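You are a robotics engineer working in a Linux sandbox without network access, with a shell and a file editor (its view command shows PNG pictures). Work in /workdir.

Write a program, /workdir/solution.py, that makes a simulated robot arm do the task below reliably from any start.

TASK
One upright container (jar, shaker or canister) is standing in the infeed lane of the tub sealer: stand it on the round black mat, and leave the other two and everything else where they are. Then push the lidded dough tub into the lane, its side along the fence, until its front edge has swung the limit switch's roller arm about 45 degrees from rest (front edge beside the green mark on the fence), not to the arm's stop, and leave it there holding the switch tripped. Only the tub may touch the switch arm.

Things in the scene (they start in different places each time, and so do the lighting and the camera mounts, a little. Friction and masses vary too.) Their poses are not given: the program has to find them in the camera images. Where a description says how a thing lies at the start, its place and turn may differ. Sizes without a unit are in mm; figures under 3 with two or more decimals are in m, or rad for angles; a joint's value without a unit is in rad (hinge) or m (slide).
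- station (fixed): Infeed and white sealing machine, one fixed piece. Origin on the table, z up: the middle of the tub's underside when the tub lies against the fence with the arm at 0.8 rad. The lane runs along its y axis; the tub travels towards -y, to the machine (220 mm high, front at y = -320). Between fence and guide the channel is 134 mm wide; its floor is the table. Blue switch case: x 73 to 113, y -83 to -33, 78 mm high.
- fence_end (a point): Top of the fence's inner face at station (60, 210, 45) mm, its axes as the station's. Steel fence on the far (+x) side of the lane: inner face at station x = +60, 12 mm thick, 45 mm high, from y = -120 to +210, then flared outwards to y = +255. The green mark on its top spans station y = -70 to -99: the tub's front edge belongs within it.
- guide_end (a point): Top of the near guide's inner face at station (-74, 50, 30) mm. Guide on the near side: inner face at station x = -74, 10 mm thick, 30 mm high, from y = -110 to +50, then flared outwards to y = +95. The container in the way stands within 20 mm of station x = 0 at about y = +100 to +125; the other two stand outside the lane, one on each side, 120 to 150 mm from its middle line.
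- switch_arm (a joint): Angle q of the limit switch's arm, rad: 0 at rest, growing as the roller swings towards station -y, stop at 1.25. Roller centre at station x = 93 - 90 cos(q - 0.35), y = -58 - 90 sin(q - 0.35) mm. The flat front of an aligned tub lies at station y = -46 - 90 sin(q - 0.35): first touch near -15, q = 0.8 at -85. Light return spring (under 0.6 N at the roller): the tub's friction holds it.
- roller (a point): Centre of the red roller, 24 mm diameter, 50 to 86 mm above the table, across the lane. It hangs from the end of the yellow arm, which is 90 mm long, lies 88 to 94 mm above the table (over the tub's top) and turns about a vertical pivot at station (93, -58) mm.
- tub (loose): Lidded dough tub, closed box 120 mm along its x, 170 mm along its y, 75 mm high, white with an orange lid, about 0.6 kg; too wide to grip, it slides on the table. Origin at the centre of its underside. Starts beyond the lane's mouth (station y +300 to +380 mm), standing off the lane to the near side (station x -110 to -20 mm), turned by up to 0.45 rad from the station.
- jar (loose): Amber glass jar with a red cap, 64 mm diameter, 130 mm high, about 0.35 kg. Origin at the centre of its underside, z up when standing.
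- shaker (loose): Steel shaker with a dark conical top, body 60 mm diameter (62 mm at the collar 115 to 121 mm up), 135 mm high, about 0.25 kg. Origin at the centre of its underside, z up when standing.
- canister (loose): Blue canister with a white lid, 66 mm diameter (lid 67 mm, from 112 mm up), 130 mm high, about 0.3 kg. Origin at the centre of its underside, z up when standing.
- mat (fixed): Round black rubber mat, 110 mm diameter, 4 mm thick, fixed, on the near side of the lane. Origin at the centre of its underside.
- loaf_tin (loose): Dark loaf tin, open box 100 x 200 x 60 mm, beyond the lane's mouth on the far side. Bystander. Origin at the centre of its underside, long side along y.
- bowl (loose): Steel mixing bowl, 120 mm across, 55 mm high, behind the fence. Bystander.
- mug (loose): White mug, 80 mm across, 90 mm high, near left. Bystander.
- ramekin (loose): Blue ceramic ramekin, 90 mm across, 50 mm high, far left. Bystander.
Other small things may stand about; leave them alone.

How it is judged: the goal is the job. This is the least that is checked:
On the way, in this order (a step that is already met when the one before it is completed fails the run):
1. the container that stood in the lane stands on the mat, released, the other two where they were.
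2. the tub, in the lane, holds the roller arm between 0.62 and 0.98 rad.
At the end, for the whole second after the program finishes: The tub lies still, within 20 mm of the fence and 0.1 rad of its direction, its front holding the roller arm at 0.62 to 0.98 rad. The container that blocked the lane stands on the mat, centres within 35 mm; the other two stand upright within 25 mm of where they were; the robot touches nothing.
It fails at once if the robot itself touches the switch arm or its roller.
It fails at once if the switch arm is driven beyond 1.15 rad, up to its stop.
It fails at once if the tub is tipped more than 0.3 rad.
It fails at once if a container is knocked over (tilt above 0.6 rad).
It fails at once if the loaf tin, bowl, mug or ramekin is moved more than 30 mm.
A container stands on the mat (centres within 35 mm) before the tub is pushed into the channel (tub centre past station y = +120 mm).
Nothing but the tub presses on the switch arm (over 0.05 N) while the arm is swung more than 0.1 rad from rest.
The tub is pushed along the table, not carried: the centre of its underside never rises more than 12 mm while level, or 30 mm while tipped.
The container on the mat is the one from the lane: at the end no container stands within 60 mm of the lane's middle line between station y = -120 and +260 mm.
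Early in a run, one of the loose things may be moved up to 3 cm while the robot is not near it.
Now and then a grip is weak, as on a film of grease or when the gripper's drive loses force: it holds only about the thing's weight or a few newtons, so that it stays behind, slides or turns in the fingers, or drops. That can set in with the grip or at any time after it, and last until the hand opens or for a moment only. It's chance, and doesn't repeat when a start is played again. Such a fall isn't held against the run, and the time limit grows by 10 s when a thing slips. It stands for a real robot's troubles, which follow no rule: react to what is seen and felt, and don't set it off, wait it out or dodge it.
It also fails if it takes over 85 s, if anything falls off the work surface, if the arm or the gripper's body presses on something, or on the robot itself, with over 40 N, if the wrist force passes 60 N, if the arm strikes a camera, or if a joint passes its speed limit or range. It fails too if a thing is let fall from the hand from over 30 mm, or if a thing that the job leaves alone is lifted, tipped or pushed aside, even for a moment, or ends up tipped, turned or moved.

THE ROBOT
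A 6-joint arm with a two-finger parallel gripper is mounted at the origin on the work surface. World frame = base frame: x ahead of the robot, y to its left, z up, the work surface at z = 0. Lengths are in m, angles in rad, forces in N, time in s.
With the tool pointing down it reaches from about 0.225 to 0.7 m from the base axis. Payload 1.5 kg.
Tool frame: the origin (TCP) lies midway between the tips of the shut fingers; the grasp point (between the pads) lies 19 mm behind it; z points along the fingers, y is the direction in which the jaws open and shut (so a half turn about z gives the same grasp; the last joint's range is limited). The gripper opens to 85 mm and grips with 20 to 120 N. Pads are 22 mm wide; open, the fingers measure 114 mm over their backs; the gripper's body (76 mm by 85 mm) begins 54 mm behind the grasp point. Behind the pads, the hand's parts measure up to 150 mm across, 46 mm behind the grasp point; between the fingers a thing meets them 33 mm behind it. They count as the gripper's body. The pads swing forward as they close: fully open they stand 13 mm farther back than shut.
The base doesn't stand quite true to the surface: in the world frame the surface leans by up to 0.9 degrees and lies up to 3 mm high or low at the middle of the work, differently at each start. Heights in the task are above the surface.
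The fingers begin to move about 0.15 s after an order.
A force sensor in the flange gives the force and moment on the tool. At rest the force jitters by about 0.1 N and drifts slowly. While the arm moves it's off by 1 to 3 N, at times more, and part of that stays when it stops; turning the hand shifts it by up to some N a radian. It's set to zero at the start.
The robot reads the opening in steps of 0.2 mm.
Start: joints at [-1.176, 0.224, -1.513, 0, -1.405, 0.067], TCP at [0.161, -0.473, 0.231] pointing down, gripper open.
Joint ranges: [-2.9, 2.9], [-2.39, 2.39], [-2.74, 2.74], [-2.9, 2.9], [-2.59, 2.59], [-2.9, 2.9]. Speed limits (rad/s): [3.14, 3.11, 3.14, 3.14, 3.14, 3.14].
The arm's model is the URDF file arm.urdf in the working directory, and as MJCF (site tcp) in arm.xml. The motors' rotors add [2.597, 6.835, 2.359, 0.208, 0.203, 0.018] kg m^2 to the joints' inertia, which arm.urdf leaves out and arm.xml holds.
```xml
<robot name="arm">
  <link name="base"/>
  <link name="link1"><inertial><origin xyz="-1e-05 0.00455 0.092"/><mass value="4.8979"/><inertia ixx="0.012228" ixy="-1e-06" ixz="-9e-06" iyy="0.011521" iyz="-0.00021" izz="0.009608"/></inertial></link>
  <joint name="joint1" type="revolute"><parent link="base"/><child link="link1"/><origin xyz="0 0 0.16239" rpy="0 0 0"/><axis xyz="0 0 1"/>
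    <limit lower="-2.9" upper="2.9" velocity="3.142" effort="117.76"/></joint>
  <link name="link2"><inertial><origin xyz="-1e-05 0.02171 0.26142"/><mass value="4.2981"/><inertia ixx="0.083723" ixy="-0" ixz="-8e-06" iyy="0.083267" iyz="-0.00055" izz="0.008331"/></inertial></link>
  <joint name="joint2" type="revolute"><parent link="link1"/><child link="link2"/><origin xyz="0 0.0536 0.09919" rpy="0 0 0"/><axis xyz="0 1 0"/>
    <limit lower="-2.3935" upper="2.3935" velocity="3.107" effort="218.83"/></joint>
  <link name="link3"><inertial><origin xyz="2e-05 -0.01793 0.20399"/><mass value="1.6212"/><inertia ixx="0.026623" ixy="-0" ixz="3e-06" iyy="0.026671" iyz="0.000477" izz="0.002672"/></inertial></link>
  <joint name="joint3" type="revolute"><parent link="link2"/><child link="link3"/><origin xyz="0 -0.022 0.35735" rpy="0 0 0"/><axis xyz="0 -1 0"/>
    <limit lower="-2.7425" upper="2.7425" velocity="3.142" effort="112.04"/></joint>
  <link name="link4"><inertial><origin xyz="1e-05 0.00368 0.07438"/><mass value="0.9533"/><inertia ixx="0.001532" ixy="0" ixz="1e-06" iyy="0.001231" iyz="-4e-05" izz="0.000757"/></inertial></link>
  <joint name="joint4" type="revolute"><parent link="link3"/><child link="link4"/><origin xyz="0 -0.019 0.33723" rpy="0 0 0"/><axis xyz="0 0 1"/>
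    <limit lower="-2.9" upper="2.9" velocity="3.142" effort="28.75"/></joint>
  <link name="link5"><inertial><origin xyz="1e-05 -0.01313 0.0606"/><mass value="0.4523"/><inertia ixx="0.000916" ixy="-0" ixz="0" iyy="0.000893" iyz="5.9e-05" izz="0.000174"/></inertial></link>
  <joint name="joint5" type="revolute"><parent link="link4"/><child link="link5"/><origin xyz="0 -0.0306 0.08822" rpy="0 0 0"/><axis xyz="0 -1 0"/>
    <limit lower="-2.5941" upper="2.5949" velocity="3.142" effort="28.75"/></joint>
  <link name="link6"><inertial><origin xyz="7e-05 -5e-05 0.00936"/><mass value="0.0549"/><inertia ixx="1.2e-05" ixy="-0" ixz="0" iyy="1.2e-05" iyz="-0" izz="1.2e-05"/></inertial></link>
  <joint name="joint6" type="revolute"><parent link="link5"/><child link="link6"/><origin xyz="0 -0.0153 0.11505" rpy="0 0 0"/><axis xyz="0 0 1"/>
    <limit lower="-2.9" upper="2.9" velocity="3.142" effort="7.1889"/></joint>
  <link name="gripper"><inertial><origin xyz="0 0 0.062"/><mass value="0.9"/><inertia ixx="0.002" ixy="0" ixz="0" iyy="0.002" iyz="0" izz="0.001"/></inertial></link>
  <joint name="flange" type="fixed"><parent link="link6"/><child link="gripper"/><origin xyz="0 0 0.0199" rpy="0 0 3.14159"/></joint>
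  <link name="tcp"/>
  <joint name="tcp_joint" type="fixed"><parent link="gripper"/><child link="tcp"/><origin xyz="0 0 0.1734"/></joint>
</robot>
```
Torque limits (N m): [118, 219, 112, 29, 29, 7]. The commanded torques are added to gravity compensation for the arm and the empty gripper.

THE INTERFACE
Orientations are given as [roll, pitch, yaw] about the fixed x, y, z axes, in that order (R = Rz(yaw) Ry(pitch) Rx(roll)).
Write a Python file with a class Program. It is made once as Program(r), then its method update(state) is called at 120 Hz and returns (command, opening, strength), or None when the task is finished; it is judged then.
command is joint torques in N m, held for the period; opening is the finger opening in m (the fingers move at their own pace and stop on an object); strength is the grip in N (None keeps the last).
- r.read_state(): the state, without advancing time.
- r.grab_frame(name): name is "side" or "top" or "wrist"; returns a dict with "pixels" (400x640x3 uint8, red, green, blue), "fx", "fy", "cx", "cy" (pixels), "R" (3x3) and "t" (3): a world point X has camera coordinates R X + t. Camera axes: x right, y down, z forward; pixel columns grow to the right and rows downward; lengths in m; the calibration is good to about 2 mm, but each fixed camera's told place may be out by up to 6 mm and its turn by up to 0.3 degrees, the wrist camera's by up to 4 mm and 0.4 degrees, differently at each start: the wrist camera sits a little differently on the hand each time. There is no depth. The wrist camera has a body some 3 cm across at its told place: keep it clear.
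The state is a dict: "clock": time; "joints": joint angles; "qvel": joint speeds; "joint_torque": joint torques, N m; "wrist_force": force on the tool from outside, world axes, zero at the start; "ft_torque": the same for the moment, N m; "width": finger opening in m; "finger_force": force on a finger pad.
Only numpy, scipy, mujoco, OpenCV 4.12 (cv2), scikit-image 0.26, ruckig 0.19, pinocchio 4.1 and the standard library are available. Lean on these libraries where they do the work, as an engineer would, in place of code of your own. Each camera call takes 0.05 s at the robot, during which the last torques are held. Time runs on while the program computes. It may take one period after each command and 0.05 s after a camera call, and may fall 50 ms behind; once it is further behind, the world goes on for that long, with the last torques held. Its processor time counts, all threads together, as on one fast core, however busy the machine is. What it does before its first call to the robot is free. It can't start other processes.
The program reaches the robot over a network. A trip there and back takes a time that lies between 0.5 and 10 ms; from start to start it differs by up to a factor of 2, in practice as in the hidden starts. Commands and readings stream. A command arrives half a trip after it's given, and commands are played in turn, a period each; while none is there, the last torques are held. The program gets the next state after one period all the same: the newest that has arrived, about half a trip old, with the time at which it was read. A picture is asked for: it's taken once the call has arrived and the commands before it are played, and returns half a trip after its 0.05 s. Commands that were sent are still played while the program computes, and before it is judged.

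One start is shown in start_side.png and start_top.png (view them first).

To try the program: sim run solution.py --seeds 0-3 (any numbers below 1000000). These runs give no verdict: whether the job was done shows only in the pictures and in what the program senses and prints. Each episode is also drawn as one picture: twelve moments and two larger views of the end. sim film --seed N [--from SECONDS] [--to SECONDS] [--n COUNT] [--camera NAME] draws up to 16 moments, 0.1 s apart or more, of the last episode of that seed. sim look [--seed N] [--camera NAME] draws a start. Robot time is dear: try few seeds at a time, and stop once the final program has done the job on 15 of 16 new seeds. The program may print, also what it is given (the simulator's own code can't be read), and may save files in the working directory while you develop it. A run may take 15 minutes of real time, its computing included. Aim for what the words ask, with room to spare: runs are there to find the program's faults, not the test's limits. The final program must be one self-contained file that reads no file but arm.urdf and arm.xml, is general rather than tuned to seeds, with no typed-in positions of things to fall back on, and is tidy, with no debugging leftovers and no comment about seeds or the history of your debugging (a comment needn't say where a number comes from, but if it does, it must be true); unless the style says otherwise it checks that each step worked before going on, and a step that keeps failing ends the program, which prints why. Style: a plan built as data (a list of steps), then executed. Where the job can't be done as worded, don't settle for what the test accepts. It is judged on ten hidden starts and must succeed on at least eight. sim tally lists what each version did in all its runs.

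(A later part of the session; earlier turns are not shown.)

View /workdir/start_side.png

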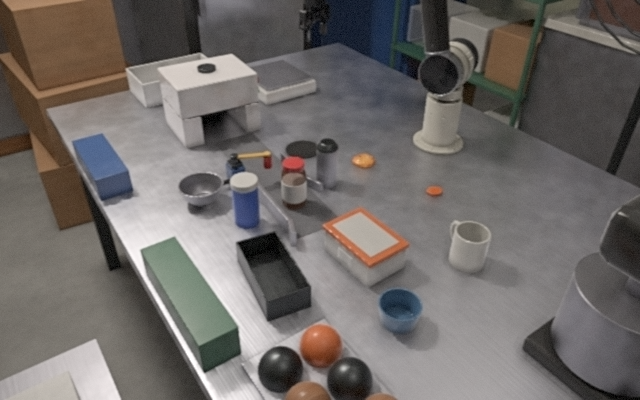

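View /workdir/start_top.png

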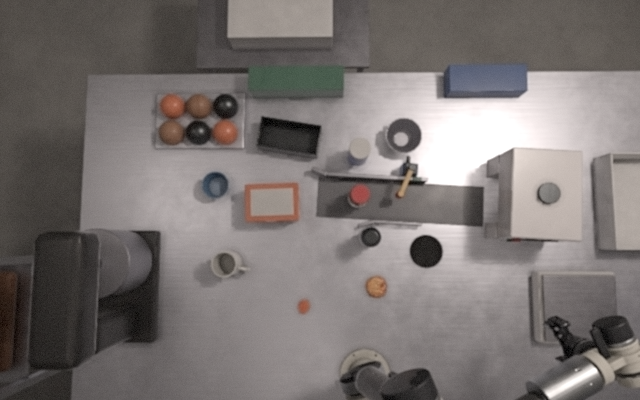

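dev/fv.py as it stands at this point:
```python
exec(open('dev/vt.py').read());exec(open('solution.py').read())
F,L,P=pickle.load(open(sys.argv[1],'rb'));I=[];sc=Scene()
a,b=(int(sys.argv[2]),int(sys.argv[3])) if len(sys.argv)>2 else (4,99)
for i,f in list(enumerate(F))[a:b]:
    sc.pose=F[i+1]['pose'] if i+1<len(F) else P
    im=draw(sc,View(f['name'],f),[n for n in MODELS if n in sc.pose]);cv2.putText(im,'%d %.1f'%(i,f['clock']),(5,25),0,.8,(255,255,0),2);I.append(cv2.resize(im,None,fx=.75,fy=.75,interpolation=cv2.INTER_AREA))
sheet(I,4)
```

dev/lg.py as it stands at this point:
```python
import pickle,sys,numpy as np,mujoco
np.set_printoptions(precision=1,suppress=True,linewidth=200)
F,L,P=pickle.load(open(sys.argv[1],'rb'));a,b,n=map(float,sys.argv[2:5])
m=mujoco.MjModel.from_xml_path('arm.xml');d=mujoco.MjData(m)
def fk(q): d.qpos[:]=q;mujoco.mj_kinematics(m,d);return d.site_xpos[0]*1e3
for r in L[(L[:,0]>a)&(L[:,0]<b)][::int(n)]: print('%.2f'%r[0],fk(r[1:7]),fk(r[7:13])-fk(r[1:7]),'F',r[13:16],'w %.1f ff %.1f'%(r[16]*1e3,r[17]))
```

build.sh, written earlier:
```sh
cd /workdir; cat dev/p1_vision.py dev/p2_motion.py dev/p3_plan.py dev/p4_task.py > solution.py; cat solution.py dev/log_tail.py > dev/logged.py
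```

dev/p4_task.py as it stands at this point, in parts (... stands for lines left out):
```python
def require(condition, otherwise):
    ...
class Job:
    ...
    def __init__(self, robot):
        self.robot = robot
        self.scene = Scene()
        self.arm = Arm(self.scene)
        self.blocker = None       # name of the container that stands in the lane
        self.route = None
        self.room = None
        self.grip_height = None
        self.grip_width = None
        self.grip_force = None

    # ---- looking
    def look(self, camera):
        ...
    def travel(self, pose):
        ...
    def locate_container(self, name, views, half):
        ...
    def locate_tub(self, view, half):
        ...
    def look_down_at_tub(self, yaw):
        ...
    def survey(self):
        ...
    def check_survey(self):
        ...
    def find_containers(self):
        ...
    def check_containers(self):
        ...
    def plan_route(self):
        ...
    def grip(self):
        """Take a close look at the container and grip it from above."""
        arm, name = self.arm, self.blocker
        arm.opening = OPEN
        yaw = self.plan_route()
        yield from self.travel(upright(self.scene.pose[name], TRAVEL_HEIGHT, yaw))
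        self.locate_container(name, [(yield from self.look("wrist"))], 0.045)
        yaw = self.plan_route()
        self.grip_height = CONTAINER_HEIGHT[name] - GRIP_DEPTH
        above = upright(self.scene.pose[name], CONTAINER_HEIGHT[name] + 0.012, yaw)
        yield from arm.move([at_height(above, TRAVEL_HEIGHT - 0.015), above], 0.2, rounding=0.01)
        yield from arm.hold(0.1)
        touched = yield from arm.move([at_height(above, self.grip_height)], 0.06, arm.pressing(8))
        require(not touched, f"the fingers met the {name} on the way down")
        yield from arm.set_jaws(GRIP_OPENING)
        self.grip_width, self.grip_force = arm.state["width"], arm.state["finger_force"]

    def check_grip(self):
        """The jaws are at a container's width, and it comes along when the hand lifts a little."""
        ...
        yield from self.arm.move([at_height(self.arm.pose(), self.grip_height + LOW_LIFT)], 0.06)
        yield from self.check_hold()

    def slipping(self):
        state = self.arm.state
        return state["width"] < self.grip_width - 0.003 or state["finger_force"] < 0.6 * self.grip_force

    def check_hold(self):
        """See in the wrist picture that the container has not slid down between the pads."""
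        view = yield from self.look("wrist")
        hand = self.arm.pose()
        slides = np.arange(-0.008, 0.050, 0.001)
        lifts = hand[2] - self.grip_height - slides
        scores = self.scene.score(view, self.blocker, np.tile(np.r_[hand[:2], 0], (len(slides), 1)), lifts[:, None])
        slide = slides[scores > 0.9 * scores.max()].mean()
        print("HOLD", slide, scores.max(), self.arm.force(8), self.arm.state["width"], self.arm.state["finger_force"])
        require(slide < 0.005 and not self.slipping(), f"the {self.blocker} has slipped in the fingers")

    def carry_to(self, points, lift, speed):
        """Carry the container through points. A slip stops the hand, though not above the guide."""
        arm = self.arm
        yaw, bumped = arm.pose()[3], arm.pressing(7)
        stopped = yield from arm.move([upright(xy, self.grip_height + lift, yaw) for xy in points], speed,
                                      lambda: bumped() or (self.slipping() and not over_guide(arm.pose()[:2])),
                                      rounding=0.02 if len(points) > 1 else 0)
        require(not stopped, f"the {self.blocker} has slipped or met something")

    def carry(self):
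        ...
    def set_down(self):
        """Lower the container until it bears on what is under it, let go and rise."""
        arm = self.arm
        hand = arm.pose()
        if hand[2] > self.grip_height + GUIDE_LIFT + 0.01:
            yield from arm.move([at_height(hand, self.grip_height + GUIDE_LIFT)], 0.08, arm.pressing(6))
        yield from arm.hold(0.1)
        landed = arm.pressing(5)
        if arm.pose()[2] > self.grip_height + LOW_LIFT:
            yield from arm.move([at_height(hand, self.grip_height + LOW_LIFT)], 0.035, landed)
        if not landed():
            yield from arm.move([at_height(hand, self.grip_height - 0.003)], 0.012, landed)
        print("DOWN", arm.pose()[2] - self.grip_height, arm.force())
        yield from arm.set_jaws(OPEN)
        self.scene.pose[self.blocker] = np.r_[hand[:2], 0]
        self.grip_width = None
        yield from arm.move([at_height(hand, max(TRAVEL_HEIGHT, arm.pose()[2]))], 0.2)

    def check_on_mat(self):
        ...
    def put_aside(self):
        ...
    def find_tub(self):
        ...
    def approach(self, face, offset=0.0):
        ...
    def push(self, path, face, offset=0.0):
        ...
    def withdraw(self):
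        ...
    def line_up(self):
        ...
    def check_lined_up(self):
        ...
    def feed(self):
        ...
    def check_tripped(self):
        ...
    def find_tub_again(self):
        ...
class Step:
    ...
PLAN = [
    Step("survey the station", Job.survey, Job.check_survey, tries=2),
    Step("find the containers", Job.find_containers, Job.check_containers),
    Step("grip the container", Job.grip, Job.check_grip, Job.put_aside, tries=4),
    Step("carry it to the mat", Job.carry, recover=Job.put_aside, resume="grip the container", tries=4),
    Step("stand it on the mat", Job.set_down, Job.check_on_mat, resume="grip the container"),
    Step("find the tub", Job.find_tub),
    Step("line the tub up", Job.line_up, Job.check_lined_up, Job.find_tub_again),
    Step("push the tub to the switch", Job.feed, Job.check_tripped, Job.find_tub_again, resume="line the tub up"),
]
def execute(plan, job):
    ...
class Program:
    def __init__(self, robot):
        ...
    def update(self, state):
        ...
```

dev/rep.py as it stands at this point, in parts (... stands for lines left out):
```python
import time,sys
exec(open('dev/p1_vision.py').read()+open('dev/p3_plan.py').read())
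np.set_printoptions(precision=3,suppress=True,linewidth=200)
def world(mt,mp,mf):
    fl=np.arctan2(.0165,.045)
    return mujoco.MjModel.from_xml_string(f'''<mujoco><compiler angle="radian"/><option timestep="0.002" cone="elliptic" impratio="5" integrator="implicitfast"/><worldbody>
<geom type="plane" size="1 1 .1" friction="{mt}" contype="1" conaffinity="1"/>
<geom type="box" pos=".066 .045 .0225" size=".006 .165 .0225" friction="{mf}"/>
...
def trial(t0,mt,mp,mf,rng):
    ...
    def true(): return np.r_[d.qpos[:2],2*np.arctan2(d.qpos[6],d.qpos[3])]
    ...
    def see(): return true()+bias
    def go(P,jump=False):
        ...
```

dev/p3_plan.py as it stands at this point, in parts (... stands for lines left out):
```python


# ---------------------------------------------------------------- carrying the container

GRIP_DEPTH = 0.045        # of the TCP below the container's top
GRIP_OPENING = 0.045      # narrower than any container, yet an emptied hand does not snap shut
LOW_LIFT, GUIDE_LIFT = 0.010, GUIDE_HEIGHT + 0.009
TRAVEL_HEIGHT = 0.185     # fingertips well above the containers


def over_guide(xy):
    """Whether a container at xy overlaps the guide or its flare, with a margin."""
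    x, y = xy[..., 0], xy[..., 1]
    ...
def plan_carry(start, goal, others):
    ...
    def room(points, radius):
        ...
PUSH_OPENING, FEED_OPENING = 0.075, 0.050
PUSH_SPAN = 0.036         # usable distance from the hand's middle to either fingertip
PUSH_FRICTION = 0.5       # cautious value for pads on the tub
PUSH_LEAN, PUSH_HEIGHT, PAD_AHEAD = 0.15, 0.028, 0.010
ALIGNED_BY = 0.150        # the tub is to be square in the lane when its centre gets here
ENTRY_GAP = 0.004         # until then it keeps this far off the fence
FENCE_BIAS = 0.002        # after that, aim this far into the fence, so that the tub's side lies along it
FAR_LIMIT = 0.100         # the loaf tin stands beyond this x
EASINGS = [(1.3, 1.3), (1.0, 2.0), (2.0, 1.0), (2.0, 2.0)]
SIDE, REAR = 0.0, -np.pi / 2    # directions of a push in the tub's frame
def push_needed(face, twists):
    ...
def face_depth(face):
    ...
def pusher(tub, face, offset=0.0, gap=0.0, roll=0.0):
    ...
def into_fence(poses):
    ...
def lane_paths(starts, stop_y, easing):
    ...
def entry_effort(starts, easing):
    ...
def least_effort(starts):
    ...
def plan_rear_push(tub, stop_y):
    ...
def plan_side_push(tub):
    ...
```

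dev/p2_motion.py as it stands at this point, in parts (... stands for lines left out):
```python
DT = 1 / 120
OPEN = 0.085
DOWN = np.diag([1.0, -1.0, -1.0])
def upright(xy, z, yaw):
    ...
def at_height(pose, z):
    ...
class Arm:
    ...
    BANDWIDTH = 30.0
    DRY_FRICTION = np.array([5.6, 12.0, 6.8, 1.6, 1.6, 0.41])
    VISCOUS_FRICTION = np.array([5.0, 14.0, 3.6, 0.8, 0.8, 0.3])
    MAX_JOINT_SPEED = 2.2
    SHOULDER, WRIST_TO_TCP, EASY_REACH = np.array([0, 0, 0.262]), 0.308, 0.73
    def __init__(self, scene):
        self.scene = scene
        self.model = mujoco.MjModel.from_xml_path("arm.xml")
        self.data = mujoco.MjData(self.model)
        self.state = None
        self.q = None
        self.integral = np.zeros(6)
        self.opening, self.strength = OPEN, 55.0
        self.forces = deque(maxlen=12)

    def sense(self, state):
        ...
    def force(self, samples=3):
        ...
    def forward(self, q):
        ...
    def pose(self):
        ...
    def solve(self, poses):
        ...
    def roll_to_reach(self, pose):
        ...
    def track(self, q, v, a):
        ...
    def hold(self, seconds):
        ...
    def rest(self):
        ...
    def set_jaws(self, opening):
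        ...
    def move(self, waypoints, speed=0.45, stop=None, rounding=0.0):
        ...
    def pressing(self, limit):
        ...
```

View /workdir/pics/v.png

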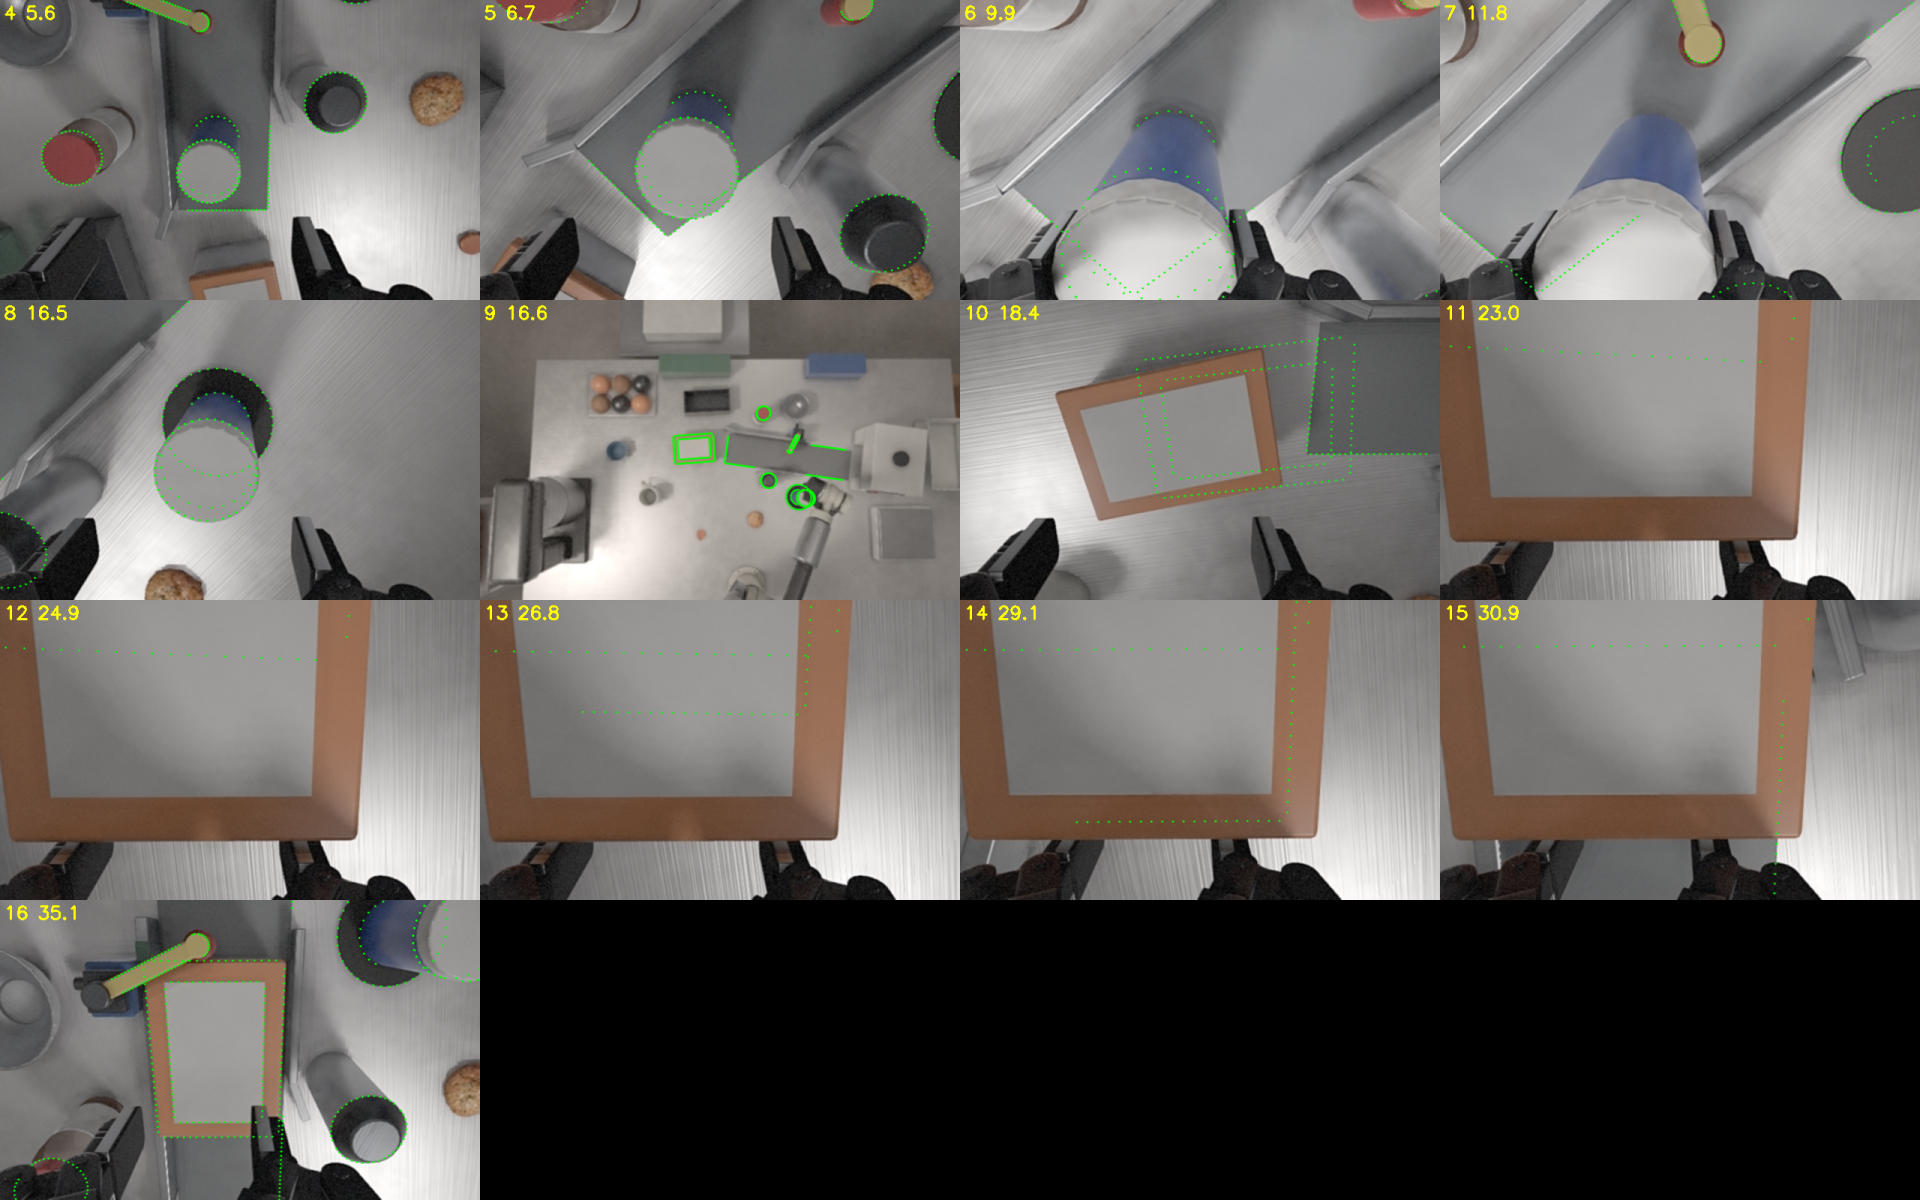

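```bash
cd /workdir; python - <<'E'
exec(open('dev/ed.py').read())
sub('dev/p4_task.py',
("        yield from arm.set_jaws(GRIP_OPENING)\n","        yield from arm.hold(0.1)\n        self.empty_force = arm.force(10)[2]\n        yield from arm.set_jaws(GRIP_OPENING)\n"),
('''        state = self.arm.state
        return state["width"] < self.grip_width - 0.003 or state["finger_force"] < 0.6 * self.grip_force
''','''        """Whether the jaws have closed further, the grip has faded or the weight has gone."""
        state = self.arm.state
        return (state["width"] < self.grip_width - 0.003 or state["finger_force"] < 0.6 * self.grip_force
                or self.empty_force - self.arm.force(8)[2] < LEAST_WEIGHT)
'''),
("        self.grip_force = None\n","        self.grip_force = None\n        self.empty_force = None   # upward wrist force just before the grip\n"),
("self.arm.force(8), self.arm","self.empty_force - self.arm.force(8)[2], self.arm"),
)
sub('dev/p3_plan.py',("LOW_LIFT, GUIDE","LEAST_WEIGHT = 0.8        # N; the lightest container weighs about three times this\nLOW_LIFT, GUIDE"))
E
sh dev/build.sh; sim run dev/logged.py --seeds 1-6 | grep -v "done:\|FEED\|drawn"
```

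```text
seed 1: ran (41.39 s, 0.5 s of it while the program computed)
  peaks (forces smoothed over 0.04 s; joint_speed as a share of its limit): {'wrist_N': 29.02, 'joint_speed': 0.68}
  printed:
    LOC jar 0.98626405 35 [0.0017 0.1004 0.    ]
    LOC shaker 0.9956831 39 [0.1313 0.0993 0.    ]
    LOC canister 0.4356178 57 [-0.1383  0.073   0.    ]
    LOC jar 0.9907611 32 [0.0019 0.1    0.    ]
    HOLD 0.002 0.4233572 3.8766300546032837 0.0606 60.15349760855315
    HOLD 0.002 0.44343406 3.7513054610544434 0.0606 60.15212402569887
    DOWN 0.00501611097357553 [0.437  2.3707 7.8735]
    LOC jar 0.98297894 34 [-0.1673 -0.0798  0.    ]
    OFF 0.0027812087945153796
    SIDE [-0.0819  0.3335 -0.082 ] 1.395021362314492 [-0.001   0.3294 -0.0212] -0.0027220353728728557 0.023068683483930798
    LINED [-0.0023  0.3295 -0.0202] [0.0271]
    switch arm at 0.79 rad; tub 0.4 mm off the fence, turned 0.001 rad, front edge at y = -85 mm
    /workdir/data/run_1843664.pkl
seed 2: ran (49.19 s, 0.44 s of it while the program computed)
  peaks (forces smoothed over 0.04 s; joint_speed as a share of its limit): {'wrist_N': 13.24, 'joint_speed': 0.68}
  printed:
    LOC jar 0.9829442 26 [-0.1365  0.0694  0.    ]
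    LOC shaker 0.9934847 37 [0.1441 0.1134 0.    ]
    LOC canister 0.5695823 58 [-0.0067  0.1158  0.    ]
    LOC canister 0.55103403 57 [-0.0064  0.116   0.    ]
    HOLD 0.01 0.38675994 1.3151002673810264 0.066458 18.38483691215515
    10.1 s: failed: grip the container: the canister has slipped in the fingers
    DOWN -0.002997118134783802 [0.4351 1.0523 1.4053]
    LOC canister 0.54823023 58 [-0.0064  0.1165  0.    ]
    HOLD -0.001 0.3462391 3.0313056266095817 0.06585200000000001 61.62426710128784
    HOLD -0.001 0.34875032 3.282072451589292 0.06585200000000001 61.63030385971069
    DOWN 0.004411956604950057 [-2.0538  0.3714 10.4259]
    LOC canister 0.5069183 51 [-0.1653 -0.0886  0.    ]
    OFF 0.0009036696638392387
    SIDE [-0.0564  0.3581 -0.4   ] 2.4126112029391975 [ 0.0019  0.3451 -0.04  ] -0.033 0.03954499896390445
    LINED [ 0.0008  0.3449 -0.0422] [0.0472]
    switch arm at 0.80 rad; tub -0.1 mm off the fence, turned -0.001 rad, front edge at y = -84 mm
    /workdir/data/run_1844087.pkl
seed 3: ran (30.77 s, 0.24 s of it while the program computed)
  peaks (forces smoothed over 0.04 s; joint_speed as a share of its limit): {'wrist_N': 33.55, 'joint_speed': 0.68}
  printed:
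    LOC jar 0.9892324 38 [0.0069 0.1026 0.    ]
    LOC shaker 0.99981916 40 [0.1337 0.1123 0.    ]
    LOC canister 0.42471802 55 [-0.1363  0.0671  0.    ]
    LOC jar 0.9972378 37 [0.0067 0.102  0.    ]
    HOLD 0.006 0.58912086 3.748417927558293 0.060196 60.00231770798564
    10.1 s: failed: grip the container: the jar has slipped in the fingers
    DOWN 0.0009164410493637531 [-2.1505 -0.755   5.0857]
    LOC jar 0.99606293 36 [0.0059 0.1012 0.    ]
    HOLD 0.0115 0.7694121 -9.83529025891172 0.056762 11.021220713155344
    15.9 s: failed: grip the container: the jar has slipped in the fingers
    DOWN 0.009212311851719113 [-2.3213 -1.8273 16.5707]
    LOC jar 0.9957789 35 [0.0053 0.1008 0.    ]
    HOLD 0.005 0.5670627 3.9521280361093516 0.060398 62.35860453452915
    20.9 s: failed: grip the container: the jar has slipped in the fingers
    DOWN -0.00018368147399847046 [-2.2174  0.5072  5.028 ]
    LOC jar 0.99678963 36 [0.0049 0.1001 0.    ]
    HOLD 0.006 0.5851699 4.115926927693803 0.060398 60.05706226453185
    26.9 s: failed: grip the container: the jar has slipped in the fingers
    DOWN 0.0006164205078128815 [-2.5869 -0.8062  6.4191]
    giving up at 'grip the container': it has failed 4 times
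    /workdir/data/run_1843449.pkl
seed 4: ran (41.34 s, 0.41 s of it while the program computed)
  peaks (forces smoothed over 0.04 s; joint_speed as a share of its limit): {'wrist_N': 15.26, 'joint_speed': 0.68}
  printed:
    LOC jar 0.9689169 25 [-0.1361  0.0736  0.    ]
    LOC shaker 0.8669966 30 [0.0113 0.1133 0.    ]
    LOC canister 0.5593625 60 [0.1439 0.1262 0.    ]
    LOC shaker 0.81306934 31 [0.0116 0.1135 0.    ]
    HOLD 0.0029999999999999996 0.5512265 2.7753979544290455 0.059792 59.611422944872174
    HOLD 0.0017500000000000003 0.5794496 2.80707160820622 0.059792 59.61888860780164
    DOWN 0.00491619596560483 [0.8442 0.4666 8.8248]
    LOC shaker 0.95931894 37 [-0.1604 -0.1484  0.    ]
    OFF 0.0011199906437620933
    SIDE [-0.0556  0.3301 -0.2924] 2.070294044203769 [-0.0024  0.322  -0.0089] -0.02795103723534196 0.012282057458904724
    LINED [-0.0034  0.3215 -0.0107] [0.0209]
    switch arm at 0.79 rad; tub 0.3 mm off the fence, turned 0.003 rad, front edge at y = -85 mm
    /workdir/data/run_1843666.pkl
seed 5: ran (41.81 s, 0.39 s of it while the program computed)
  peaks (forces smoothed over 0.04 s; joint_speed as a share of its limit): {'wrist_N': 25.78, 'joint_speed': 0.68}
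  printed:
    LOC jar 0.9858843 34 [-0.0135  0.1245  0.    ]
    LOC shaker 0.99880683 38 [-0.1363  0.0787  0.    ]
    LOC canister 0.5461829 61 [0.1353 0.1045 0.    ]
    LOC jar 0.9960753 34 [-0.0135  0.1244  0.    ]
    HOLD 0.0045 0.5057064 4.06130030557165 0.061004 60.26079474831931
    HOLD 0.004 0.54860187 4.052637214639066 0.061004 60.26327051804401
    DOWN 0.004911958958132706 [-2.8531 -0.496   9.1058]
    LOC jar 0.9955247 35 [-0.1739 -0.0883  0.    ]
    OFF 0.0027926471957293495
    SIDE [-0.1058  0.3304 -0.409 ] 3.801670485396693 [-0.0093  0.3122  0.0365] -0.021647993434265832 0.0449756224893414
    LINED [-0.0104  0.3116  0.0327] [0.0548]
    switch arm at 0.79 rad; tub 0.1 mm off the fence, turned 0.003 rad, front edge at y = -85 mm
    /workdir/data/run_1845714.pkl
seed 6: ran (42.33 s, 0.39 s of it while the program computed)
  peaks (forces smoothed over 0.04 s; joint_speed as a share of its limit): {'wrist_N': 15.26, 'joint_speed': 0.68}
  printed:
    LOC jar 0.97071564 25 [-0.1443  0.0791  0.    ]
    LOC shaker 0.99914294 36 [0.1299 0.09   0.    ]
    LOC canister 0.59988844 65 [0.0052 0.1026 0.    ]
    LOC canister 0.5493488 60 [0.0057 0.1023 0.    ]
    HOLD 4.0032080214849397e-19 0.3502355 3.4700352761826947 0.06565 61.608402729034424
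    HOLD 4.0032080214849397e-19 0.32965788 3.290687259561634 0.06565 61.60963296890259
    DOWN 0.004916790729088863 [-2.7406  1.8645  9.2262]
    LOC canister 0.4693379 50 [-0.1774 -0.1448  0.    ]
    OFF 0.0015408308806805716
    SIDE [-0.0209  0.3503 -0.1524] 0.8219070285626593 [ 0.      0.3484 -0.0264] -0.033 0.027117824819955217
    LINED [-0.0005  0.349  -0.0249] [0.0267]
    switch arm at 0.79 rad; tub 0.4 mm off the fence, turned 0.001 rad, front edge at y = -84 mm
    /workdir/data/run_1845820.pkl
6 run
```

```bash
cd /workdir; python dev/fv.py data/run_1843449.pkl 5 13; python dev/lg.py data/run_1843449.pkl 8.2 11.4 6; echo; python dev/lg.py data/run_1843449.pkl 14 17.4 7
```

View /workdir/pics/v.png

```text
8.21 [577.6 -53.6 118.1] [ 0.  -0.1  0.8] F [-1.6 -0.2 -0.6] w 85.0 ff 0.0
8.26 [577.6 -53.6 115.1] [-0.  -0.1  0.8] F [-1.8  0.8  0.2] w 85.0 ff 0.0
8.31 [577.7 -53.6 112.1] [-0.  -0.1  0.7] F [-1.2  0.2  0.3] w 85.0 ff 0.0
8.36 [577.7 -53.6 109.1] [-0.  -0.1  0.7] F [-0.6  0.2  0. ] w 85.0 ff 0.0
8.41 [577.7 -53.6 106.1] [-0.  -0.2  0.8] F [-0.7 -0.5  0. ] w 85.0 ff 0.0
8.46 [577.8 -53.6 103.1] [-0.  -0.2  0.7] F [-0.9  0.3  0.1] w 85.0 ff 0.0
8.51 [577.8 -53.5 100.1] [-0.  -0.2  0.8] F [-0.5 -0.  -0.1] w 85.0 ff 0.0
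8.56 [577.8 -53.5  97.1] [-0.  -0.2  0.8] F [-0.1  0.3 -0.4] w 85.0 ff 0.0
8.61 [577.9 -53.5  94.1] [-0.  -0.3  0.8] F [-0.6  0.2 -0.3] w 85.0 ff 0.0
8.66 [577.9 -53.5  91.2] [-0.  -0.3  0.7] F [-0.9  0.7 -0.1] w 85.0 ff 0.0
8.71 [577.9 -53.5  88.8] [-0.  -0.3  0.6] F [-0.6  0.3 -0.6] w 85.0 ff 0.0
8.76 [577.9 -53.5  87. ] [-0.  -0.3  0.3] F [-0.9  0.5 -0.6] w 85.0 ff 0.0
8.81 [578.  -53.5  86. ] [-0.  -0.3  0.2] F [-0.8 -0.1 -0.4] w 85.0 ff 0.0
8.86 [578.  -53.5  85.7] [ 0.  -0.3  0.1] F [-0.6  0.1 -0.7] w 85.0 ff 0.0
8.91 [578.  -53.5  85.6] [ 0.  -0.3  0.1] F [-1.1  0.3 -0.4] w 85.0 ff 0.0
8.96 [578.  -53.5  85.6] [ 0.  -0.3  0.1] F [-0.8  0.3 -0.2] w 85.0 ff 0.0
9.01 [578.  -53.5  85.6] [ 0.1 -0.3  0.1] F [-0.9  0.3 -0.3] w 85.0 ff 0.0
9.06 [578.  -53.5  85.6] [ 0.1 -0.3  0.1] F [-1.   0.3 -0.2] w 85.0 ff 0.0
9.11 [578.  -53.5  85.6] [ 0.1 -0.3  0.1] F [-1.   0.6 -0.2] w 85.0 ff 0.0
9.16 [578.  -53.5  85.6] [ 0.  -0.3  0.1] F [-0.7  0.3 -0.2] w 85.0 ff 0.0
9.21 [578.  -53.5  85.6] [ 0.  -0.3  0.1] F [-1.   0.1 -0. ] w 79.4 ff 0.0
9.26 [578.  -53.5  85.6] [ 0.  -0.3  0.1] F [-1.   0.4 -0.1] w 72.7 ff 0.0
9.31 [578.  -53.5  85.6] [ 0.  -0.3  0.1] F [-1.1  0.4 -0.2] w 65.9 ff 0.0
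9.36 [578.  -53.5  85.6] [ 0.6 -0.4  0.9] F [-2.4  0.2 35.2] w 60.6 ff 55.8
9.41 [578.  -53.5  85.6] [ 0.5 -0.4  0.9] F [-3.7 -0.4 33. ] w 60.6 ff 54.7
9.46 [578.  -53.5  85.6] [ 0.5 -0.4  0.9] F [-4.  -0.5 33.5] w 60.6 ff 54.7
9.51 [578.  -53.5  85.7] [ 0.6 -0.4  0.8] F [-3.  -0.4 33.1] w 60.6 ff 54.7
9.56 [577.9 -53.5  86.3] [ 0.5 -0.4  0.4] F [-0.8 -1.5 20.9] w 60.6 ff 54.4
9.61 [577.9 -53.5  87.5] [ 0.5 -0.4 -0.7] F [ 0.9 -1.   8.2] w 60.4 ff 57.2
9.66 [577.9 -53.5  89.4] [-0.4 -0.2 -2.1] F [-0.9  0.1 -4.8] w 60.2 ff 60.0
9.71 [577.9 -53.5  91.4] [-1.4  0.1 -2.5] F [-1.8 -0.  -4.4] w 60.2 ff 60.0
9.76 [577.9 -53.5  93.4] [-1.3  0.1 -1.8] F [-0.9  0.3 -3.1] w 60.2 ff 60.0
9.81 [577.8 -53.5  94.8] [-0.6  0.1 -0.8] F [-0.7  0.2 -3.4] w 60.2 ff 60.0
9.86 [577.8 -53.5  95.5] [-0.1  0.1 -0.2] F [-1.   0.2 -3.5] w 60.2 ff 60.0
9.91 [577.8 -53.5  95.6] [-0.1  0.1 -0.2] F [-0.7  0.2 -3.7] w 60.2 ff 60.0
9.96 [577.8 -53.5  95.6] [-0.1  0.1 -0.2] F [-1.   0.3 -3.7] w 60.2 ff 60.0
10.01 [577.8 -53.5  95.6] [-0.1  0.1 -0.2] F [-0.8  0.1 -3.7] w 60.2 ff 60.0
10.06 [577.8 -53.5  95.6] [-0.1  0.1 -0.2] F [-1.   0.3 -3.7] w 60.2 ff 60.0
10.17 [577.8 -53.5  95.6] [-0.1  0.1 -0.2] F [-0.7  0.2 -3.9] w 60.2 ff 60.0
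10.22 [577.8 -53.5  95.6] [-0.1  0.1 -0.2] F [-0.9  0.2 -3.8] w 60.2 ff 60.0
10.27 [577.8 -53.5  95.6] [-0.1  0.1 -0.2] F [-1.   0.2 -3.8] w 60.2 ff 60.0
10.32 [577.8 -53.5  95.2] [-0.1  0.   0.2] F [-1.   0.2 -3.5] w 60.2 ff 60.0
10.37 [577.8 -53.5  94.6] [-0.2  0.1  0.4] F [-1.5  0.4 -3.9] w 60.2 ff 60.0
10.42 [577.8 -53.5  94. ] [-0.   0.   0.2] F [-1.4  0.  -4.1] w 60.2 ff 60.0
10.47 [577.8 -53.5  93.4] [0.  0.  0.1] F [-1.2  0.3 -3.8] w 60.2 ff 60.0
10.52 [577.9 -53.5  92.8] [0.1 0.  0.1] F [-1.2  0.2 -3.5] w 60.2 ff 60.0
10.57 [577.9 -53.5  92.2] [0.  0.  0.1] F [-0.9  0.6 -3.8] w 60.2 ff 60.0
10.62 [577.9 -53.5  91.6] [0.  0.  0.2] F [-1.2 -0.1 -3.9] w 60.2 ff 60.0
10.67 [577.9 -53.5  91. ] [0.  0.  0.2] F [-0.7 -0.  -3.8] w 60.2 ff 60.0
10.72 [577.9 -53.5  90.4] [0.  0.  0.2] F [-0.5 -0.1 -4. ] w 60.2 ff 60.0
10.77 [577.9 -53.5  89.8] [0.  0.  0.2] F [-0.8  0.1 -3.8] w 60.2 ff 60.0
10.82 [577.9 -53.5  89.2] [-0.  -0.   0.1] F [-0.6  0.3 -3.3] w 60.2 ff 60.0
10.87 [577.9 -53.5  88.6] [ 0.  -0.   0.2] F [-0.8  0.1 -3.8] w 60.2 ff 60.0
10.92 [577.9 -53.5  88. ] [ 0.  -0.   0.2] F [-1.1 -0.1 -3.4] w 60.2 ff 60.0
10.97 [577.9 -53.5  87.4] [-0.  -0.   0.2] F [-0.8  0.4 -3.5] w 60.2 ff 60.0
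11.02 [577.9 -53.5  86.8] [-0.  -0.   0.2] F [-1.   0.4 -0.6] w 60.2 ff 60.5
11.07 [577.9 -53.5  86.6] [ 0.1 -0.1  0.4] F [-2.  -0.7  4.4] w 60.2 ff 61.0
11.12 [577.9 -53.5  86.6] [ 0.1 -0.1  0.4] F [-1.8 -0.8  4.7] w 60.2 ff 61.1
11.17 [577.9 -53.5  86.6] [ 0.1 -0.1  0.4] F [-1.9 -0.7  4.7] w 60.2 ff 61.1
11.22 [577.9 -53.5  86.6] [ 0.1 -0.   0.3] F [ 0.4  0.1 -2.1] w 60.8 ff 44.6
11.27 [577.9 -53.5  86.6] [ 0.1 -0.   0.4] F [-0.6 -0.1  1.3] w 67.1 ff 0.0
11.32 [577.9 -53.5  86.6] [ 0.1 -0.1  0.3] F [-1.  -0.2  0.2] w 74.1 ff 0.0
11.37 [577.9 -53.5  86.6] [ 0.1 -0.   0.3] F [-0.7  0.3  0.2] w 80.6 ff 0.0

14.01 [576.9 -54.5 118.6] [-0.  -0.2  0.8] F [-1.2  0.2  0.2] w 85.0 ff 0.0
14.07 [576.9 -54.4 115.1] [-0.  -0.2  0.7] F [-2.   0.4  0.2] w 85.0 ff 0.0
14.12 [577.  -54.4 111.6] [-0.  -0.2  0.8] F [-1.7  0.6 -0.1] w 85.0 ff 0.0
14.18 [577.  -54.4 108.1] [-0.  -0.3  0.8] F [-1.1  0.3  0. ] w 85.0 ff 0.0
14.24 [577.  -54.4 104.6] [-0.  -0.3  0.7] F [-1.2 -0.  -0.9] w 85.0 ff 0.0
14.30 [577.1 -54.4 101.1] [-0.  -0.3  0.8] F [-0.5  0.6 -0.1] w 85.0 ff 0.0
14.36 [577.1 -54.3  97.6] [-0.  -0.4  0.8] F [-0.9  0.1  0. ] w 85.0 ff 0.0
14.42 [577.1 -54.3  94.1] [-0.  -0.4  0.8] F [-0.8  0.3  0.2] w 85.0 ff 0.0
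14.47 [577.2 -54.3  90.8] [-0.  -0.2  0.7] F [-0.8  0.4 -0.2] w 85.0 ff 0.0
14.53 [577.2 -54.3  88.1] [-0.  -0.   0.5] F [-1.1  0.5 -0.3] w 85.0 ff 0.0
14.59 [577.2 -54.3  86.4] [ 0.  -0.   0.3] F [-1.   0.2 -0.3] w 85.0 ff 0.0
14.65 [577.2 -54.3  85.7] [ 0.  -0.1  0.1] F [-1.1 -0.  -0.5] w 85.0 ff 0.0
14.71 [577.2 -54.3  85.6] [ 0.1 -0.1  0.1] F [-1.2  0.4 -0.3] w 85.0 ff 0.0
14.77 [577.2 -54.3  85.6] [ 0.1 -0.1  0.1] F [-1.4  0.2 -0.4] w 85.0 ff 0.0
14.82 [577.2 -54.3  85.6] [ 0.1 -0.1  0.1] F [-1.1  0.5 -0.1] w 85.0 ff 0.0
14.88 [577.2 -54.3  85.6] [ 0.1 -0.1  0.1] F [-1.4  0.4 -0.4] w 85.0 ff 0.0
14.94 [577.2 -54.3  85.6] [ 0.1 -0.1  0.1] F [-1.1  0.4 -0.4] w 85.0 ff 0.0
15.00 [577.2 -54.3  85.6] [ 0.1 -0.1  0.1] F [-1.3  0.3 -0.4] w 81.6 ff 0.0
15.06 [577.2 -54.3  85.6] [ 0.  -0.1  0.1] F [-1.2  0.2 -0.1] w 73.9 ff 0.0
15.12 [577.2 -54.3  85.6] [ 0.  -0.1  0.1] F [-1.1  0.1 -0.3] w 65.9 ff 0.0
15.18 [577.2 -54.3  85.6] [ 0.6 -0.2  0.8] F [-2.5 -0.  37.7] w 60.6 ff 55.4
15.23 [577.2 -54.3  85.6] [ 0.6 -0.2  0.9] F [-3.6 -0.1 32.8] w 60.6 ff 54.9
15.29 [577.2 -54.3  85.7] [ 0.6 -0.2  0.8] F [-3.3 -0.  33.3] w 60.6 ff 54.9
15.35 [577.2 -54.3  86. ] [ 0.  -0.  -0.3] F [-1.9  0.8  1.7] w 60.2 ff 65.0
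15.41 [577.2 -54.3  87.3] [-0.3 -0.  -1.4] F [-0.8  0.4 -3.6] w 61.6 ff 30.7
15.47 [577.2 -54.3  89.4] [-0.8 -0.  -2.1] F [-1.4  0.3  0.2] w 62.2 ff 9.4
15.53 [577.2 -54.3  91.8] [-0.7 -0.  -1.4] F [-0.9 -0.5  0.3] w 61.8 ff 3.1
15.58 [577.1 -54.3  93.9] [-0.3 -0.  -0.6] F [-1.9 -0.6  4.4] w 59.6 ff 5.6
15.64 [577.1 -54.3  95.2] [-0.1 -0.1  0.2] F [-1.5 -1.3  8.6] w 57.4 ff 9.7
15.70 [577.1 -54.3  95.6] [-0.  -0.1  0.4] F [-1.6 -1.6  9.3] w 56.8 ff 10.9
15.76 [577.1 -54.3  95.6] [-0.  -0.1  0.4] F [-1.4 -1.7  9.6] w 56.8 ff 11.0
15.82 [577.1 -54.3  95.6] [-0.  -0.1  0.4] F [-1.7 -1.5  9.4] w 56.8 ff 11.0
15.88 [577.1 -54.3  95.6] [-0.  -0.1  0.4] F [-1.5 -1.7  9.4] w 56.8 ff 11.0
15.99 [577.1 -54.3  95.6] [ 0.  -0.1  0.4] F [-1.6 -1.5  9.4] w 56.8 ff 11.0
16.05 [577.1 -54.3  95.6] [-0.  -0.1  0.4] F [-1.4 -1.6  9.5] w 56.8 ff 11.0
16.11 [577.1 -54.3  95.4] [-0.  -0.1  0.7] F [-1.7 -1.6 10.3] w 56.8 ff 11.2
16.17 [577.1 -54.3  94.8] [ 0.1 -0.1  0.7] F [-2.4 -1.9 17. ] w 56.8 ff 17.6
16.23 [577.1 -54.3  94.8] [ 0.1 -0.1  0.7] F [-2.6 -1.9 15.8] w 56.8 ff 17.1
16.28 [577.1 -54.3  94.8] [ 0.  -0.1  0.6] F [-1.4 -1.8 11. ] w 57.2 ff 11.5
16.34 [577.1 -54.3  94.8] [-0.1 -0.   0.5] F [-0.2 -0.6  1.1] w 58.6 ff 0.4
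16.40 [577.1 -54.3  94.8] [-0.4  0.   0. ] F [-1.3 -0.1 -0.4] w 66.7 ff 0.0
16.46 [577.1 -54.3  94.8] [-0.5  0.  -0.1] F [-0.9  0.3 -0.2] w 74.5 ff 0.0
16.52 [577.1 -54.3  94.8] [-0.5  0.  -0.1] F [-1.   0.2 -0.3] w 82.2 ff 0.0
16.57 [577.1 -54.3  94.8] [-0.5  0.  -0.1] F [-0.9  0.1 -0.3] w 85.0 ff 0.0
16.63 [577.1 -54.3  94.8] [-0.5  0.  -0.1] F [-0.9  0.2 -0.2] w 85.0 ff 0.0
16.69 [577.1 -54.3  94.8] [-0.5  0.  -0.1] F [-1.   0.1 -0.4] w 85.0 ff 0.0
16.75 [577.1 -54.3  94.9] [-0.3  0.  -0.1] F [-0.9  0.1 -0.2] w 85.0 ff 0.0
16.81 [577.1 -54.3  95.5] [-0.3  0.  -0.7] F [-1.1  0.1 -0.3] w 85.0 ff 0.0
16.87 [577.1 -54.3  97.7] [ 0.   0.  -2.1] F [-1.5  0.7 -2. ] w 85.0 ff 0.0
16.93 [577.  -54.4 102.1] [ 1.5  0.  -2.3] F [-0.7  1.4 -1. ] w 85.0 ff 0.0
16.98 [577.  -54.4 109. ] [ 1.4  0.1 -2.2] F [-0.9 -0.1 -1.2] w 85.0 ff 0.0
17.04 [576.9 -54.5 118.1] [ 0.7  0.1 -2.4] F [-0.7  1.  -0.2] w 85.0 ff 0.0
17.10 [576.7 -54.5 129. ] [ 0.2 -0.1 -2.5] F [-0.6  1.  -0.4] w 85.0 ff 0.0
17.16 [576.6 -54.6 140.6] [ 0.1 -0.1 -2.6] F [-0.4  0.9 -1.9] w 85.0 ff 0.0
17.22 [576.5 -54.7 152.2] [ 0.1 -0.  -2.4] F [-0.3  0.2  0.1] w 85.0 ff 0.0
17.27 [576.4 -54.7 163. ] [ 0.   0.  -2.2] F [-0.3 -0.9 -1.6] w 85.0 ff 0.0
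17.33 [576.3 -54.8 172. ] [ 0.   0.1 -1.7] F [-0.7 -0.4 -0.3] w 85.0 ff 0.0
17.39 [576.2 -54.8 178.7] [ 0.   0.2 -1.2] F [-0.7 -0.2 -0.1] w 85.0 ff 0.0
```

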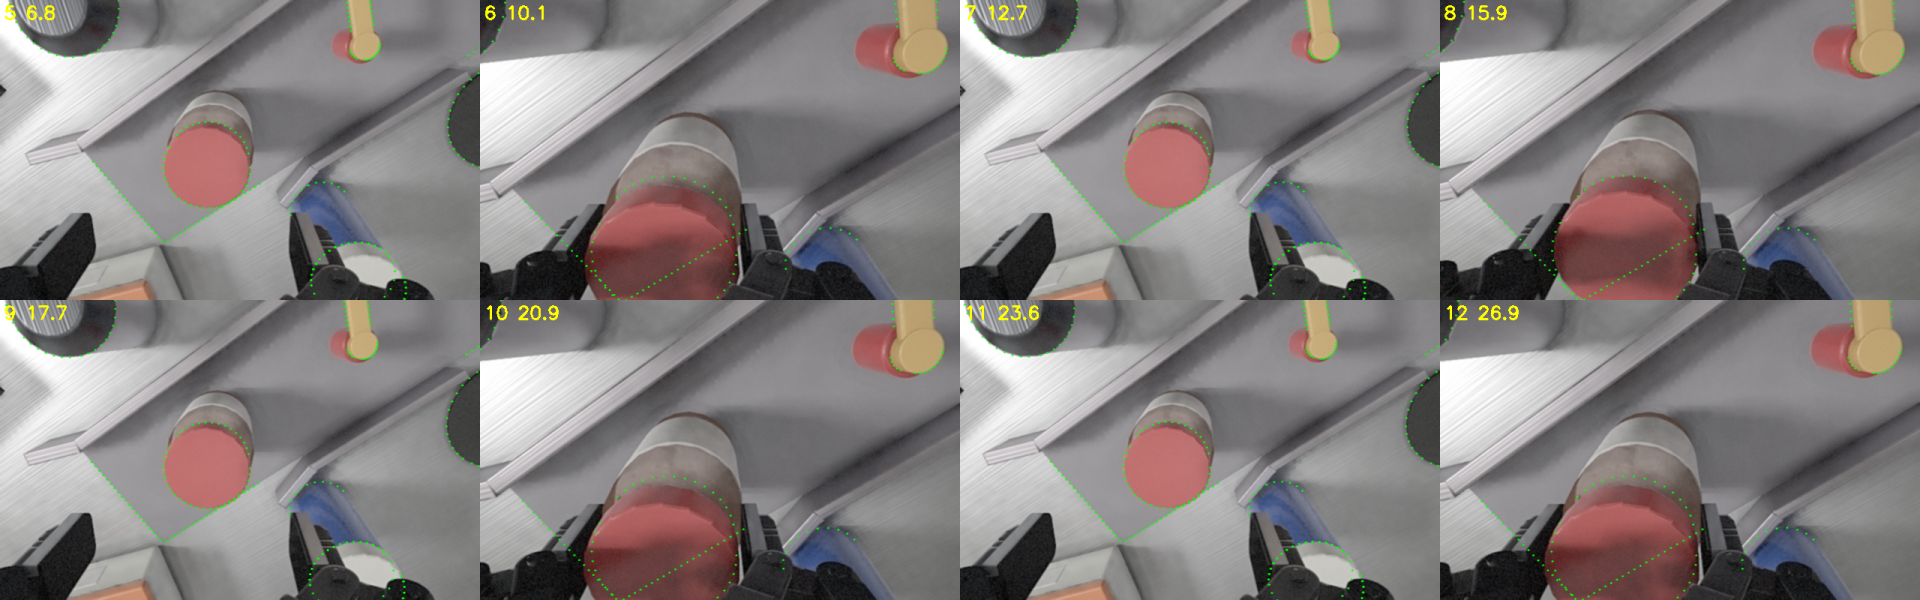

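```bash
cd /workdir; python - <<'E'
exec(open('dev/ed.py').read())
s=open('dev/p4_task.py').read()
old=s[s.index("    def check_hold"):s.index("    def carry_to")]
sub('dev/p4_task.py',(old,'''    def sag(self):
        """How far below its usual place between the pads the wrist camera sees the container's top."""
        view = yield from self.look("wrist")
        hand = self.arm.pose()
        sags = np.arange(-0.012, 0.050, 0.0005)
        lifts = hand[2] - self.grip_height - sags
        scores = self.scene.score(view, self.blocker, np.tile(np.r_[hand[:2], 0], (len(sags), 1)), lifts[:, None])
        return sags[scores >= scores.max() - 0.05].mean()

    def check_hold(self):
        slide = (yield from self.sag()) - self.grip_sag
        print("HOLD", self.grip_sag, slide, self.empty_force - self.arm.force(8)[2], self.arm.state["width"], self.arm.state["finger_force"])
        require(slide < 0.005 and not self.slipping(), f"the {self.blocker} has slipped in the fingers")

'''),
('''arm.state["width"], arm.state["finger_force"]

''','''arm.state["width"], arm.state["finger_force"]
        self.grip_sag = yield from self.sag()

'''),
("        self.grip_force = None\n","        self.grip_force = None\n        self.grip_sag = None\n"))
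sub('dev/p2_motion.py',("OPEN, 55.0","OPEN, 45.0"))
sub('dev/p3_plan.py',("GRIP_DEPTH = 0.045","GRIP_DEPTH = 0.046"))
E
sh dev/build.sh; sim run dev/logged.py --seeds 3,7,8,9,10,11 | grep -v "done:\|FEED\|drawn\|LOC"
```

```text
seed 3: ran (42.05 s, 0.37 s of it while the program computed)
  peaks (forces smoothed over 0.04 s; joint_speed as a share of its limit): {'wrist_N': 31.48, 'joint_speed': 0.68}
  printed:
    HOLD 0.005750000000000016 0.0006500000000000004 3.783118021451694 0.060802 49.44000764284283
    HOLD 0.005750000000000016 0.00014999999999999996 3.8724571221055952 0.060802 49.44246590137482
    DOWN 0.004615731184169081 [-2.2253  0.3479  6.2839]
    OFF 0.0027565051040159237
    SIDE [-0.1013  0.3342 -0.3056] 2.905737745037239 [-0.0038  0.3188 -0.0086] -0.012297233149179717 0.026067075315019842
    LINED [-0.005   0.3188 -0.0054] [0.0393]
    switch arm at 0.79 rad; tub 0.2 mm off the fence, turned 0.002 rad, front edge at y = -85 mm
    /workdir/data/run_1854128.pkl
seed 7: ran (48.83 s, 0.39 s of it while the program computed)
  peaks (forces smoothed over 0.04 s; joint_speed as a share of its limit): {'wrist_N': 25.75, 'joint_speed': 0.68}
  printed:
    HOLD 0.0057500000000000155 0.005750000000000005 3.587979597266063 0.059388 48.20189600111917
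    10.2 s: failed: grip the container: the jar has slipped in the fingers
    DOWN 0.006916476459032955 [-1.7347  0.9664  6.2773]
    HOLD 0.006500000000000017 -0.0002500000000000011 3.9337313482631813 0.061206 49.51453916262835
    HOLD 0.006500000000000017 -0.0002500000000000011 3.971705271450559 0.061206 49.51501075644046
    DOWN 0.004616742181566533 [-2.8575  0.6687  7.543 ]
    OFF 0.0028868066821791795
    SIDE [-0.0818  0.3696  0.2884] 0.48257287717059943 [-0.0037  0.3729 -0.0041] 0.022637439526389316 0.007579105560812408
    LINED [-0.0049  0.3733 -0.0007] [0.0127]
    switch arm at 0.79 rad; tub 0.1 mm off the fence, turned 0.002 rad, front edge at y = -85 mm
    /workdir/data/run_1855262.pkl
seed 8: ran (41.03 s, 0.43 s of it while the program computed)
  peaks (forces smoothed over 0.04 s; joint_speed as a share of its limit): {'wrist_N': 30.69, 'joint_speed': 0.68}
  printed:
    HOLD 0.005000000000000016 0.001055555555555556 3.6649145719628975 0.061004 49.503283286467195
    HOLD 0.005000000000000016 0.0009999999999999992 3.8081812149721226 0.061004 49.505413135048
    DOWN 0.005916505577277006 [3.0669 1.0392 7.9237]
    OFF 0.003469243397186607
    SIDE [-0.0316  0.3312 -0.1145] 0.8795892821771444 [-0.0046  0.3298  0.007 ] -0.021647993434265832 0.00905869637140801
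    LINED [-0.0058  0.3293  0.0076] [0.014]
    switch arm at 0.80 rad; tub 0.2 mm off the fence, turned 0.005 rad, front edge at y = -85 mm
    /workdir/data/run_1854169.pkl
seed 9: ran (43.39 s, 0.43 s of it while the program computed)
  peaks (forces smoothed over 0.04 s; joint_speed as a share of its limit): {'wrist_N': 11.48, 'joint_speed': 0.68}
  printed:
    HOLD -0.00049999999999999 0.0 3.015252894959777 0.066054 50.66677987575531
    HOLD -0.00049999999999999 0.0 3.2381293174155443 0.066054 50.66628634929657
    DOWN 0.004016252388872155 [-1.5143  1.4819  7.5293]
    OFF 0.0009294529398255686
    SIDE [-0.0452  0.3729  0.3765] 0.7337024206223272 [0.0016 0.3822 0.0165] 0.033 0.18505926507737608
    LINED [0.0006 0.3827 0.0155] [0.1489]
    switch arm at 0.79 rad; tub 0.2 mm off the fence, turned -0.001 rad, front edge at y = -85 mm
    /workdir/data/run_1854205.pkl
seed 10: ran (41.48 s, 0.41 s of it while the program computed)
  peaks (forces smoothed over 0.04 s; joint_speed as a share of its limit): {'wrist_N': 27.97, 'joint_speed': 0.68}
  printed:
    HOLD 0.0012500000000000115 0.0 3.751670643353079 0.061408000000000004 49.58385575650027
    HOLD 0.0012500000000000115 0.0012500000000000015 3.8214989610371637 0.061408000000000004 49.58596397365909
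    DOWN 0.0054164337480622216 [-0.2721  1.1168  8.2607]
    OFF 0.003398778980205378
    SIDE [-0.0642  0.3103  0.3088] 0.5056308690967715 [-0.0021  0.3193 -0.0219] 0.0279510372353418 0.028342484646147803
    LINED [-0.0035  0.3189 -0.0236] [0.0699]
    switch arm at 0.79 rad; tub 0.3 mm off the fence, turned 0.004 rad, front edge at y = -85 mm
    /workdir/data/run_1856949.pkl
seed 11: ran (43.48 s, 0.42 s of it while the program computed)
  peaks (forces smoothed over 0.04 s; joint_speed as a share of its limit): {'wrist_N': 12.77, 'joint_speed': 0.68}
  printed:
    HOLD -0.0007499999999999903 0.0002500000000000002 3.167190087995998 0.066054 50.674206018447876
    HOLD -0.0007499999999999903 0.0 3.1181574286690554 0.066054 50.674386620521545
    DOWN 0.005316266498840885 [0.6684 1.7464 8.092 ]
    OFF 0.0018028428104853568
    SIDE [-0.0963  0.3742 -0.3337] 2.575777618505309 [-0.005   0.3595  0.015 ] -0.016527262191159905 0.02922135486899102
    LINED [-0.0061  0.3596  0.0166] [0.0173]
    switch arm at 0.79 rad; tub 0.3 mm off the fence, turned 0.004 rad, front edge at y = -85 mm
    /workdir/data/run_1856916.pkl
6 run
```

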